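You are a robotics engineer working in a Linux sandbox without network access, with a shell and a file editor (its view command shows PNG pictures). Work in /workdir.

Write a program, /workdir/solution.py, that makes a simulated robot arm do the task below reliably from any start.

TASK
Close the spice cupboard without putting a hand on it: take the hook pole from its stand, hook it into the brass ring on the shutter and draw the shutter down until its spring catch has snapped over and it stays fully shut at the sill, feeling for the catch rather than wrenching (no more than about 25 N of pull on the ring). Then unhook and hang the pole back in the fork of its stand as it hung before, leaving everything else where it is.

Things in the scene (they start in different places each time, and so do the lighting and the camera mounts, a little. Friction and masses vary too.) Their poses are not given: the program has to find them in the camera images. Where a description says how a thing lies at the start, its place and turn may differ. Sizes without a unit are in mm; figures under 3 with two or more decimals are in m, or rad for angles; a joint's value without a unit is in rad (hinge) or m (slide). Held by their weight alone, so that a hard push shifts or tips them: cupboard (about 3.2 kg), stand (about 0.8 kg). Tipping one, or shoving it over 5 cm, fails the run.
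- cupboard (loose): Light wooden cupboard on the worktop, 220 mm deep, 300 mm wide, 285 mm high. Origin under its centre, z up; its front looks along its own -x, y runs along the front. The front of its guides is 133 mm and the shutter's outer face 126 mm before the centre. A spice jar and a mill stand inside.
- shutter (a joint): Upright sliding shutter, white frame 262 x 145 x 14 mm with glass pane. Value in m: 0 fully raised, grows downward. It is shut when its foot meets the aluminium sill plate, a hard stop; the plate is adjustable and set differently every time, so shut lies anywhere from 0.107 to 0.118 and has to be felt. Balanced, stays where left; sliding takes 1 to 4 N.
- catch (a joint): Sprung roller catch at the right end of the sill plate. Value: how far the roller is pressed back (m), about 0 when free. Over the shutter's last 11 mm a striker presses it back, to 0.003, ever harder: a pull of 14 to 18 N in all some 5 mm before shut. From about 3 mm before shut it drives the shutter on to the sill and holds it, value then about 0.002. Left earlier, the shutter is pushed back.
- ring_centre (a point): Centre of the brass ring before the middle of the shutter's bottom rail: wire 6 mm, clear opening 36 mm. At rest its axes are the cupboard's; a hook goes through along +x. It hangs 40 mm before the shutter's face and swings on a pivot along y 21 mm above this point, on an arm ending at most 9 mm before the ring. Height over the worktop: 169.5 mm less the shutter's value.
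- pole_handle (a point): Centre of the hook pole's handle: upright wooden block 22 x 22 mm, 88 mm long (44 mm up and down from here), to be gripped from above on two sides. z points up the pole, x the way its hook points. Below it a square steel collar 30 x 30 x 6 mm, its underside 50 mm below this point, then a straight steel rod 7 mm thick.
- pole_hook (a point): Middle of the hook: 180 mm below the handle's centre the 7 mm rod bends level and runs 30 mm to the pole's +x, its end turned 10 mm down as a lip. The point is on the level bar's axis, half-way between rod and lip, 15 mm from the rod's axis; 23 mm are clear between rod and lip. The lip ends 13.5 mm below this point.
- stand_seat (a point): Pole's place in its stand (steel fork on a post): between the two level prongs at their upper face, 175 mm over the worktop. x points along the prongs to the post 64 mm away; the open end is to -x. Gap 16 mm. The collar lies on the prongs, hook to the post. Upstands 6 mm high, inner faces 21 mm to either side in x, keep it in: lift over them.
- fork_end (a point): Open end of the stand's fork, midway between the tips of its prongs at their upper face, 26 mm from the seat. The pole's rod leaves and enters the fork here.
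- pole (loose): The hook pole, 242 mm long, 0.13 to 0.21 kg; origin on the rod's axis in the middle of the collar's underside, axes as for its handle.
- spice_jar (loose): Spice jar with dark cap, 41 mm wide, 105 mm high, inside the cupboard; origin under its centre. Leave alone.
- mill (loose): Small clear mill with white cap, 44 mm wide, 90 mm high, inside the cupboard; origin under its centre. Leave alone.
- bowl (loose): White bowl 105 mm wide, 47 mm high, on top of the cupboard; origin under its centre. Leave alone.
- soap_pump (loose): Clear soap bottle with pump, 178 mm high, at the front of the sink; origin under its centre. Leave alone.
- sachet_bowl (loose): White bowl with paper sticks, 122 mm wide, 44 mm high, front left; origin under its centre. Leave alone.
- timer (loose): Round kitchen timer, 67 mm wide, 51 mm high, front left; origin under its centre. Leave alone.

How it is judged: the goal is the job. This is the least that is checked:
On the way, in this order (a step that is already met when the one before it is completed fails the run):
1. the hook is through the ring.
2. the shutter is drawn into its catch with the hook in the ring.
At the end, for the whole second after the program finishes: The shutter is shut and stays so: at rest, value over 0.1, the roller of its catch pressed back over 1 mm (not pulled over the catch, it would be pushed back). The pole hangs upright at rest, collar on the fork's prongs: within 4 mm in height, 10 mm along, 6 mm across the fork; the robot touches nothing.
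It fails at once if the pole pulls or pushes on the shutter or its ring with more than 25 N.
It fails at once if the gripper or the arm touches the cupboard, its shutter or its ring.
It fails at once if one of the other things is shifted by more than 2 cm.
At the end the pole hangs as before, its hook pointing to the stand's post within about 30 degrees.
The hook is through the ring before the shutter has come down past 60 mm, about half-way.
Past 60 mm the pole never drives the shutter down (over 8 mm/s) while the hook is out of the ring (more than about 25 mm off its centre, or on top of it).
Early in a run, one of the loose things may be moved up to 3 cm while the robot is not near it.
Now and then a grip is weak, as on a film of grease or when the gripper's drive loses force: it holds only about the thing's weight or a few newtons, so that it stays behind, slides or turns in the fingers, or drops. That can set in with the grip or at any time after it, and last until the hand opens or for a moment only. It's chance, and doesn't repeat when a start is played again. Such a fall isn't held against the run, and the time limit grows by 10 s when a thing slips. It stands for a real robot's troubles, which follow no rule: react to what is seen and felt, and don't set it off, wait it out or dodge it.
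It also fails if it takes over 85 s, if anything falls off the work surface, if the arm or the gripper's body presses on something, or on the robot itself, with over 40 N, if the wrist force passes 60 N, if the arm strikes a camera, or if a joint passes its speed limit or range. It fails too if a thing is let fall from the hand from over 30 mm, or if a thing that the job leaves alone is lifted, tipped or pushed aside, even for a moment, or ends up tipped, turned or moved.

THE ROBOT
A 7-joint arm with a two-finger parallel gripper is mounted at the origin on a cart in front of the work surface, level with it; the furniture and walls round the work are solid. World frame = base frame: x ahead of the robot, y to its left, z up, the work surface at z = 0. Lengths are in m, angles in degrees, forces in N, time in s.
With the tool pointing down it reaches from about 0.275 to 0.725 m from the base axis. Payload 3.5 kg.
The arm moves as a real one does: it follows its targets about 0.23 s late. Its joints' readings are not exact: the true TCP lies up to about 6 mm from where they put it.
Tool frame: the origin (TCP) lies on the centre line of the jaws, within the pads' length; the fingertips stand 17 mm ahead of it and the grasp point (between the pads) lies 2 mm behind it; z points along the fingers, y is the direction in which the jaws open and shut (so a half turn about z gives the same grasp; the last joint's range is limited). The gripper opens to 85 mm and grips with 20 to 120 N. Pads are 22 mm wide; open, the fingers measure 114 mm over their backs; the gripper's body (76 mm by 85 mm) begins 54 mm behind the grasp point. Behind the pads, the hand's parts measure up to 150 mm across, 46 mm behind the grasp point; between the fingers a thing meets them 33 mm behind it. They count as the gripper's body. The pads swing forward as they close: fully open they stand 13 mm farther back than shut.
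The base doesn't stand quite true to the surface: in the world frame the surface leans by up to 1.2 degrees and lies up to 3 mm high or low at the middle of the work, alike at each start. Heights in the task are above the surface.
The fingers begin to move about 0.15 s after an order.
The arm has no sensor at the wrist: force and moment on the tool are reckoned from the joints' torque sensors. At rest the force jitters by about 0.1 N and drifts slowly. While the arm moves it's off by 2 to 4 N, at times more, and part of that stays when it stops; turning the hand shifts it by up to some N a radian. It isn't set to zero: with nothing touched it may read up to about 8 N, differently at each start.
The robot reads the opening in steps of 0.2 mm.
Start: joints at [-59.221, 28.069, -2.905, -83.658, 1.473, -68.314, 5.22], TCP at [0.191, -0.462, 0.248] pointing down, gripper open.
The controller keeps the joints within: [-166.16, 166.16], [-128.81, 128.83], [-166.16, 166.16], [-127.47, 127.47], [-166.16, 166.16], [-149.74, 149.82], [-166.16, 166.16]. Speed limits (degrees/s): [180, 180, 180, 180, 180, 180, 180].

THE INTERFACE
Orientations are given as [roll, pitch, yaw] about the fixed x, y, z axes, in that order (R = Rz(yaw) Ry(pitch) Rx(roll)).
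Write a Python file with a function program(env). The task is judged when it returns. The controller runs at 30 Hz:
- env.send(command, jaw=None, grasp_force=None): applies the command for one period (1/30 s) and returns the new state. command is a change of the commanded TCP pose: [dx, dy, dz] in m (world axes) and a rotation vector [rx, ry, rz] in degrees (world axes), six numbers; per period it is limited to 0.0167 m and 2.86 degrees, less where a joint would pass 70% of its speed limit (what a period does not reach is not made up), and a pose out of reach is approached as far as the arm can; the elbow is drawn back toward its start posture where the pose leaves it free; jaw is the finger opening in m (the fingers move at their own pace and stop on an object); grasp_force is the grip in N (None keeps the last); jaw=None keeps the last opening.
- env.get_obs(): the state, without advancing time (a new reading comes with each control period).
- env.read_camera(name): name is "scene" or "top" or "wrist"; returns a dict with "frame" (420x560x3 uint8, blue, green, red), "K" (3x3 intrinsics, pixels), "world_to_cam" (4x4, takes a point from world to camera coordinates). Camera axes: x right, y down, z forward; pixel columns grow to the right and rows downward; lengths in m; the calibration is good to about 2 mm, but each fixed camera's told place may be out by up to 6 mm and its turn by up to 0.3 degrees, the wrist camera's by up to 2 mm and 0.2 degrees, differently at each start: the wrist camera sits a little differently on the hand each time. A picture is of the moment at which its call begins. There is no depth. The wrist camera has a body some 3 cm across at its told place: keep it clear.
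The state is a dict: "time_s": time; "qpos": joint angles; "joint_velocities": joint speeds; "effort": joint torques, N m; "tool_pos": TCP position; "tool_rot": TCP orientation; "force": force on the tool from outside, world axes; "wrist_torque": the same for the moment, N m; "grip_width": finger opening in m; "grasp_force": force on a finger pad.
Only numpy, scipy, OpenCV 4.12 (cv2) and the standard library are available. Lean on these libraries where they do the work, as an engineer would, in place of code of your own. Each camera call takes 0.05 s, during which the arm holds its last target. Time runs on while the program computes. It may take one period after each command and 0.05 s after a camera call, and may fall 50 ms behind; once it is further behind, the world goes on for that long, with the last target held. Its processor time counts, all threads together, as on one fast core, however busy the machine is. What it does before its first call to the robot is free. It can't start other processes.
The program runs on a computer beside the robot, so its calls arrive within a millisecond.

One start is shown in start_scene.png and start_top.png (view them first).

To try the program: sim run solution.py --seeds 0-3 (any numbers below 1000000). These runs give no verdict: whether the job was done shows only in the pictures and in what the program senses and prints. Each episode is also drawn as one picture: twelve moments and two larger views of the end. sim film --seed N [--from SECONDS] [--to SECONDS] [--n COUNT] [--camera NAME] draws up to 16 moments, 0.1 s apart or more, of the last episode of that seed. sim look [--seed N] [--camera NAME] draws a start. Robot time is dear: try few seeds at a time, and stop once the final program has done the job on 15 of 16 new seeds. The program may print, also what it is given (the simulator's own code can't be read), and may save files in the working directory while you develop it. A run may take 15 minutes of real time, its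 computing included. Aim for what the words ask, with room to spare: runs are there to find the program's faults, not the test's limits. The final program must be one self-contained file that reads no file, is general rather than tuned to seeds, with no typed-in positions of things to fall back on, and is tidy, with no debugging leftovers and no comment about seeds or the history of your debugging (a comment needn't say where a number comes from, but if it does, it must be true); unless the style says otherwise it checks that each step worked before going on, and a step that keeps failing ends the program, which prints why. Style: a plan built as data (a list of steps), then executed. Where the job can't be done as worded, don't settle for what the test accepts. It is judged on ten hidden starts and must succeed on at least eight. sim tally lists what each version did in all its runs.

```bash
cd /workdir; ls -la; sim --help; nproc
```

View /workdir/start_scene.png

View /workdir/start_top.png

```text
total 628
drwxr-xr-x  3 agent agent   4096 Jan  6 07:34 .
drwxr-xr-x 23 root  root    4096 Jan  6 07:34 ..
drwxr-xr-x  2 agent agent   4096 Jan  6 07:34 pics
-rw-r--r--  1 agent agent 275115 Jan  1  1970 start_scene.png
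-rw-r--r--  1 agent agent 352111 Jan  1  1970 start_top.png
usage: sim [-h] {run,look,film,tally} ...

positional arguments:
  {run,look,film,tally}

options:
  -h, --help            show this help message and exit
4
```

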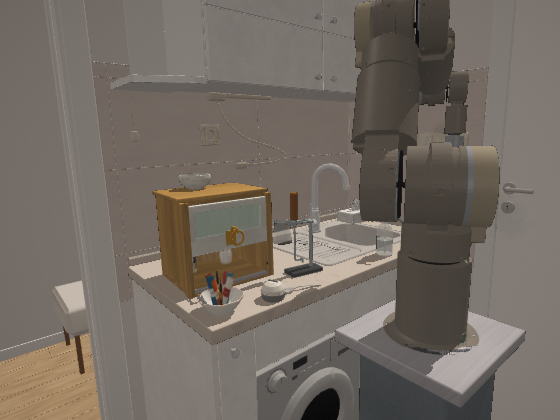

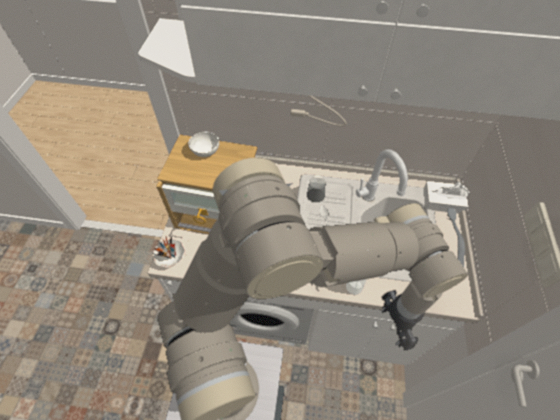

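```bash
cd /workdir; sim run --help; sim look --help; sim film --help; sim tally; python3 -c "import scipy,numpy,cv2,sys;print(scipy.__version__,numpy.__version__,cv2.__version__,sys.version)"; python3 -c "import matplotlib"; for s in 1 2 3; do sim look --seed $s; done; ls pics
```

```text
usage: sim run [-h] [--seeds SEEDS] [--film] program

positional arguments:
  program

options:
  -h, --help     show this help message and exit
  --seeds SEEDS
  --film
usage: sim look [-h] [--seed SEED] [--camera CAMERA]

options:
  -h, --help       show this help message and exit
  --seed SEED
  --camera CAMERA
usage: sim film [-h] [--seed SEED] [--from START] [--to STOP] [--n N]
                [--camera CAMERA]

options:
  -h, --help       show this help message and exit
  --seed SEED
  --from START
  --to STOP
  --n N
  --camera CAMERA
no runs yet
1.16.1 2.3.5 4.12.0 3.13.15 (main, Aug  5 2026, 12:25:43) [GCC 15.3.0]
picture: /workdir/pics/look_1.png
picture: /workdir/pics/look_2.png
picture: /workdir/pics/look_3.png
look_1.png
look_2.png
look_3.png
Traceback (most recent call last):
  File "<string>", line 1, in <module>
    import matplotlib
ModuleNotFoundError: No module named 'matplotlib'
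```

View /workdir/pics/look_1.png

View /workdir/pics/look_2.png

View /workdir/pics/look_3.png

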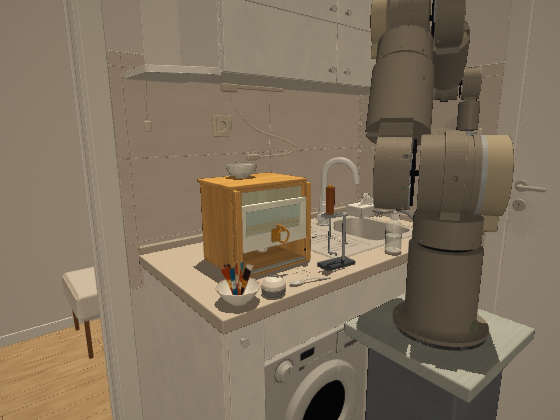

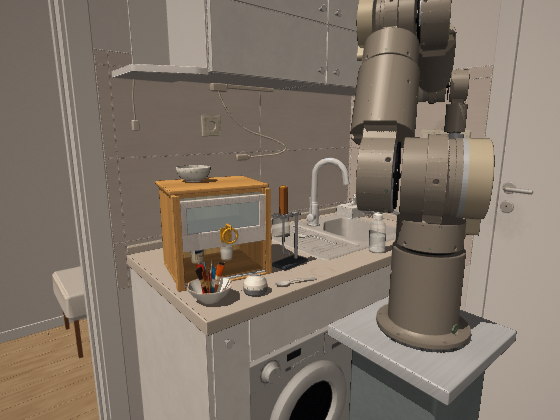

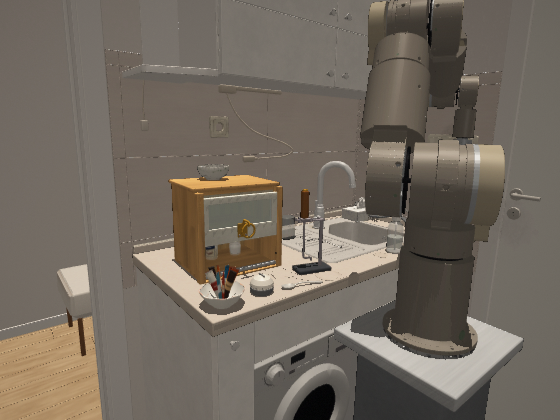

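```bash
cd /workdir; mkdir -p data; cat > probe0.py <<'E'
import numpy as np, cv2, pickle
np.set_printoptions(precision=4,suppress=True)
def program(env):
    o=env.get_obs(); print(o)
    d={}
    for n in ("scene","top","wrist"):
        c=env.read_camera(n); d[n]=c
        print(n,c["K"],np.linalg.inv(c["world_to_cam"]))
        cv2.imwrite(f"/workdir/data/p0_{n}.png",c["frame"])
    pickle.dump((o,d),open("/workdir/data/p0.pkl","wb"))
E
sim run probe0.py --seeds 0; ls data pics
```

```text
seed 0: ran (1.45 s)
  peaks (forces smoothed over 0.04 s; joint_speed as a share of its limit): {'wrist_N': 0.06, 'joint_speed': 0.0}
  printed:
    {'time_s': 0.0, 'qpos': array([-59.2223,  28.0719,  -2.7995, -84.026 ,   1.5301, -68.31  ,
             5.2198]), 'joint_velocities': array([-0.0737, -0.0818, -0.0787,  0.0069,  0.0755,  0.2251, -0.0016]), 'effort': array([ -2.0248, -79.4723,  -9.9692,  25.4121,  -3.4874,   0.655 ,
             0.1541]), 'tool_pos': array([ 0.1907, -0.4591,  0.2461]), 'tool_rot': array([-179.9333,    0.381 ,  -67.4865]), 'force': array([ 2.7012,  3.5752, -5.8853]), 'wrist_torque': array([ 0.5601, -0.1877,  0.1409]), 'grasp_force': 0.0, 'grip_width': 0.085324}
    scene [[369.631    0.     290.4499]
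     [  0.     369.631  207.6026]
     [  0.       0.       1.    ]] [[-0.6572 -0.1294  0.7426 -0.4048]
     [-0.7534  0.1442 -0.6416  0.7496]
     [-0.0241 -0.9811 -0.1922  0.4213]
     [ 0.      0.      0.      1.    ]]
    top [[367.9409   0.     278.8943]
     [  0.     367.9409 207.0604]
     [  0.       0.       1.    ]] [[ 0.1363 -0.8045  0.5782 -0.1675]
     [-0.9905 -0.1217  0.0641 -0.1347]
     [ 0.0189 -0.5814 -0.8134  1.2484]
     [ 0.      0.      0.      1.    ]]
    wrist [[307.4356   0.     275.9479]
     [  0.     307.4356 210.8219]
     [  0.       0.       1.    ]] [[-0.9237 -0.3691 -0.1022  0.2074]
     [-0.383   0.8895  0.2491 -0.524 ]
     [-0.001   0.2692 -0.9631  0.3715]
     [ 0.      0.      0.      1.    ]]
1 run
data:
p0.pkl
p0_scene.png
p0_top.png
p0_wrist.png

pics:
look_1.png
look_2.png
look_3.png
```

View /workdir/data/p0_wrist.png

```bash
cd /workdir; cat > t.py <<'E'
import pickle,numpy as np,cv2
from scipy.spatial.transform import Rotation as R
np.set_printoptions(precision=4,suppress=True)
o,d=pickle.load(open('data/p0.pkl','rb'))
T=np.eye(4);T[:3,:3]=R.from_euler('xyz',o['tool_rot'],degrees=True).as_matrix();T[:3,3]=o['tool_pos']
print(T); print(np.linalg.inv(T)@np.linalg.inv(d['wrist']['world_to_cam']))
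c=d['scene']; C=np.linalg.inv(c['world_to_cam'])
def bp(u,v,z):
    r=C[:3,:3]@np.linalg.inv(c['K'])@[u,v,1]; return C[:3,3]+r*(z-C[2,3])/r[2]
for n,u,v,z in [('ring',237,237,.1695),('handle',294,206,.225),('base',303,270,.01),('cupFL',191,297,0),('cupFR',272,277,0),('bowl',221,310,0),('timer',273,297,0),('soap',384,254,0),('corner',218,335,0),('cornerB',130,268,0)]: print(n,bp(u,v,z))
cv2.imwrite('data/z.png',cv2.resize(c['frame'][150:340,130:410],None,fx=4,fy=4,interpolation=cv2.INTER_CUBIC))
E
python3 t.py
```

View /workdir/data/z.png

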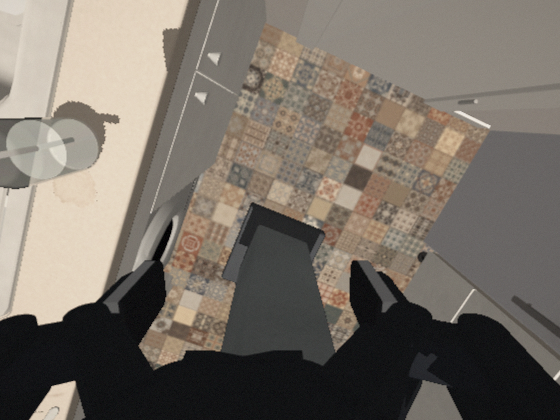

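```text
[[ 0.3829 -0.9238 -0.0015  0.1907]
 [-0.9238 -0.3829  0.0066 -0.4591]
 [-0.0066 -0.0012 -1.      0.2461]
 [ 0.      0.      0.      1.    ]]
[[ 0.0001 -0.9648 -0.2628  0.0655]
 [ 1.      0.0001  0.0002  0.0092]
 [-0.0001 -0.2628  0.9648 -0.1259]
 [ 0.      0.      0.      1.    ]]
ring [0.376  0.2578 0.1695]
handle [0.3636 0.0724 0.225 ]
base [0.3961 0.0125 0.01  ]
cupFL [ 0.4796  0.3473 -0.    ]
cupFR [0.4385 0.1019 0.    ]
bowl [0.3564 0.3278 0.    ]
timer [ 0.3252  0.188  -0.    ]
soap [ 0.3291 -0.3173  0.    ]
corner [0.2578 0.3936 0.    ]
cornerB [ 0.8349  0.3913 -0.    ]
```

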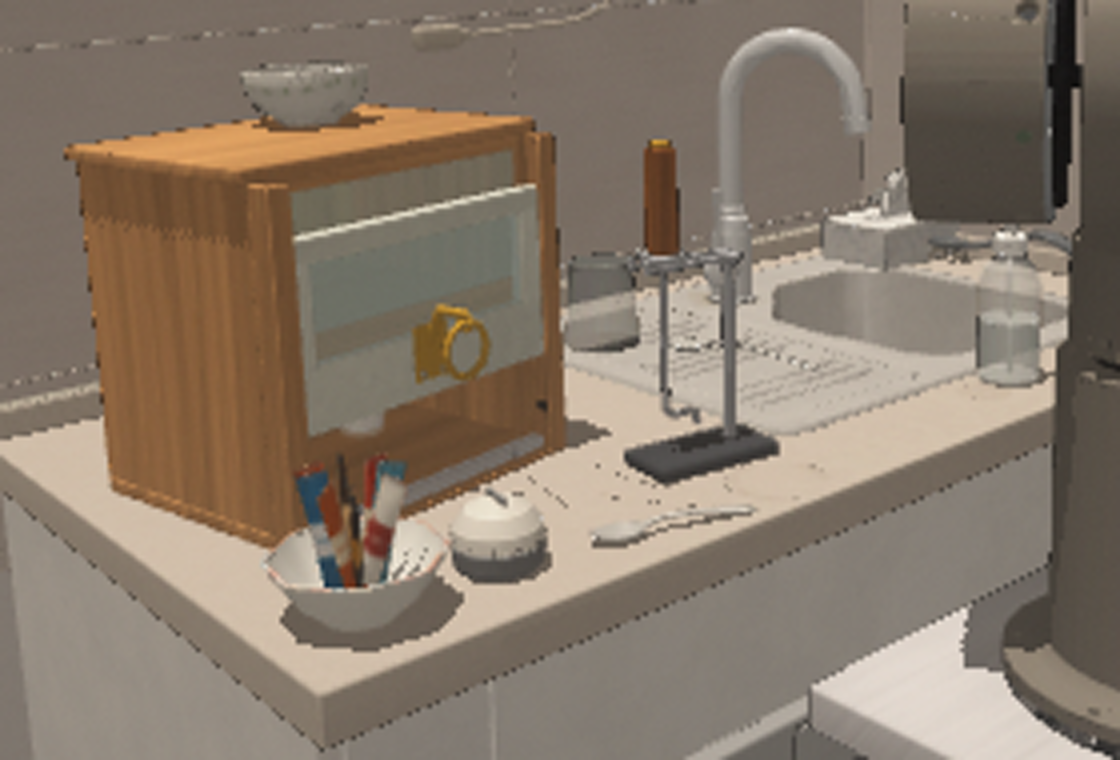

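```bash
cd /workdir; for s in 4 5 6 7 8 9 10 11 12; do sim look --seed $s >/dev/null; done; python3 - <<'E'
import cv2,numpy as np
ims=[cv2.resize(cv2.imread(f'pics/look_{s}.png')[150:330,140:420],None,fx=1.8,fy=1.8,interpolation=cv2.INTER_CUBIC) for s in range(1,13)]
cv2.imwrite('data/z.png',np.vstack([np.hstack(ims[i:i+3]) for i in range(0,12,3)]))
import pickle
o,d=pickle.load(open('data/p0.pkl','rb'))
def tri(a,b):
    P=[d[n]['K']@d[n]['world_to_cam'][:3] for n in('scene','top')]
    X=cv2.triangulatePoints(P[0],P[1],np.array(a,float),np.array(b,float));return (X[:3]/X[3]).ravel().round(3)
print('knob',tri((318,77),(396,90)),tri((333,78),(422,90)),tri((318,77),(364,90)),tri((333,78),(396,90)))
print('hood corner',tri((111,87),(139,52)))
print('bowl',tri((195,176),(203,142)))
print('tap',tri((330,165),(390,152)))
E
sim tally
```

View /workdir/data/z.png

```text
knob [ 0.677 -0.342  0.646] [ 0.671 -0.411  0.651] [ 0.634 -0.271  0.647] [ 0.637 -0.353  0.651]
hood corner [0.806 0.407 0.588]
bowl [0.708 0.219 0.317]
tap [ 0.749 -0.436  0.308]
version 1, probe0.py: 1 runs, on seeds 0; peak wrist force 0 N, highest fall 0 mm, largest shift of a thing to be left alone 0 mm
The program as it stands hasn't run.
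```

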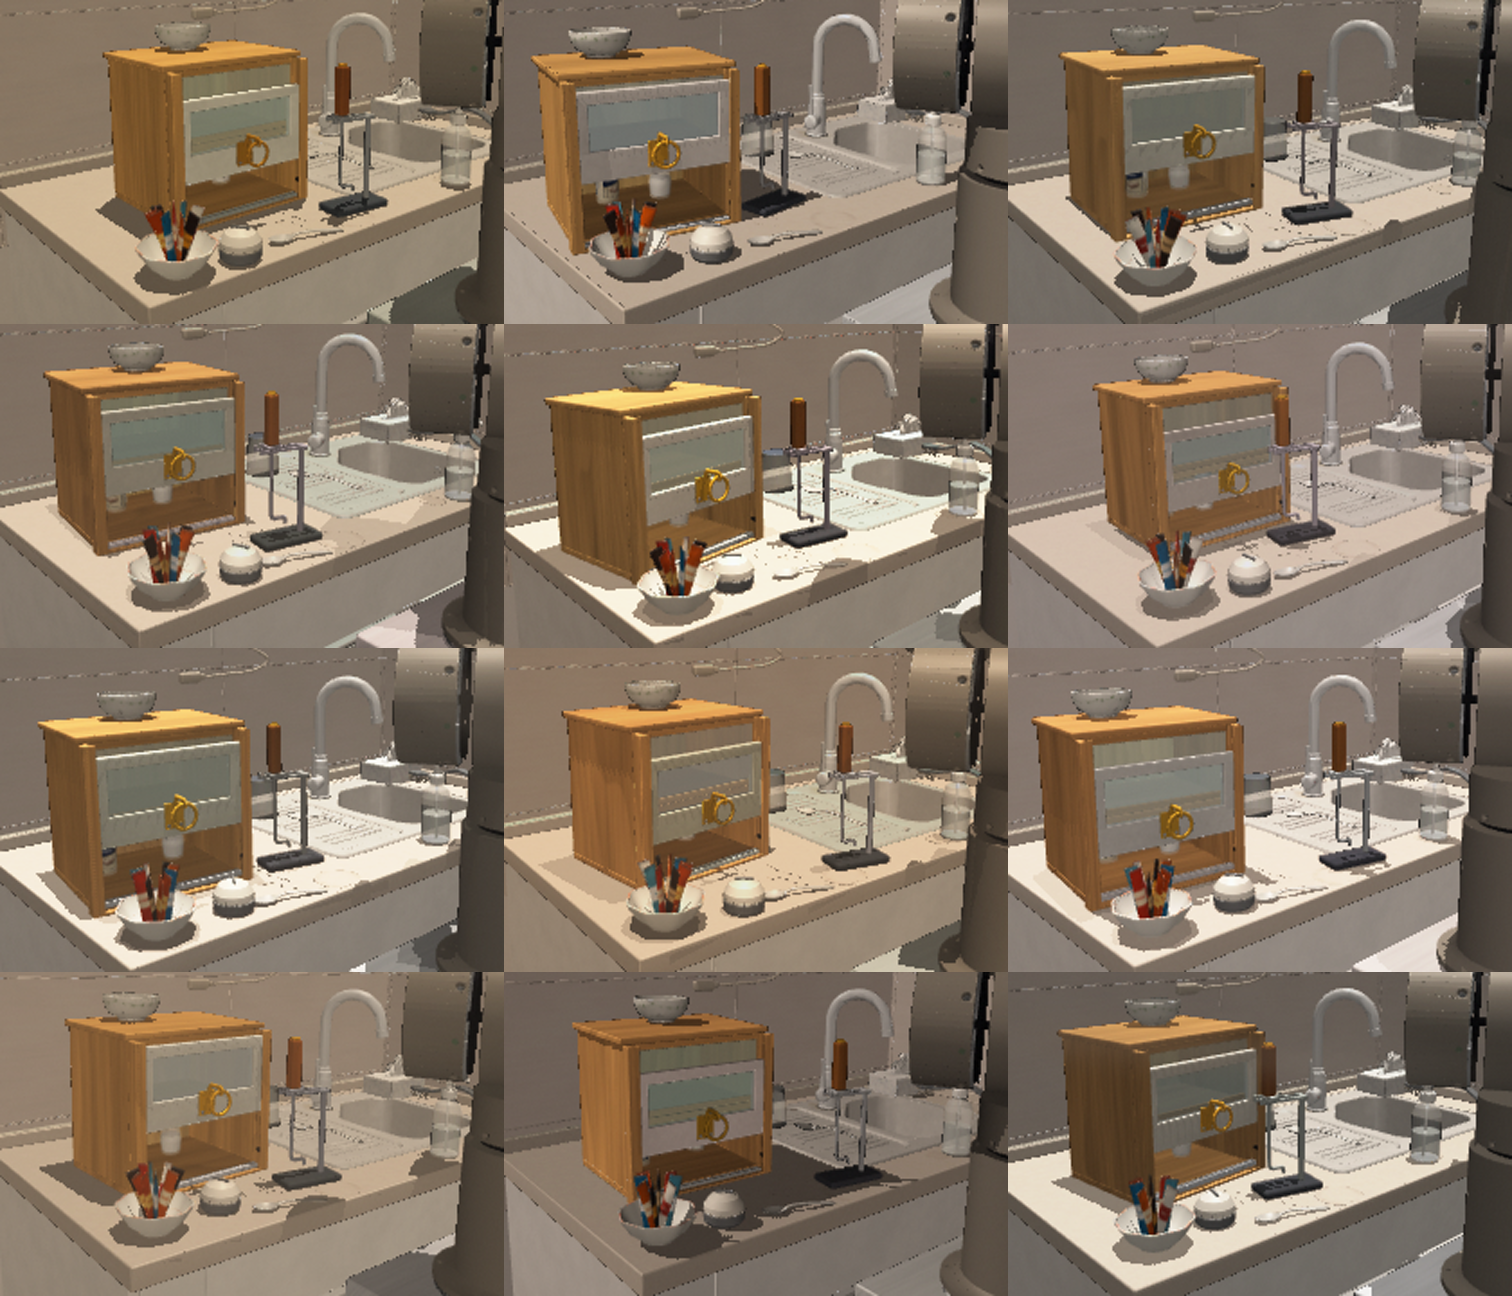

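```bash
cd /workdir; python3 - <<'E'
import cv2,numpy as np
a=cv2.imread('data/p0_scene.png')[0:140,90:400];b=cv2.imread('data/p0_top.png')[0:140,120:430]
cv2.imwrite('data/z.png',cv2.resize(np.vstack([a,b]),None,fx=4,fy=4,interpolation=cv2.INTER_CUBIC))
E
```

View /workdir/data/z.png

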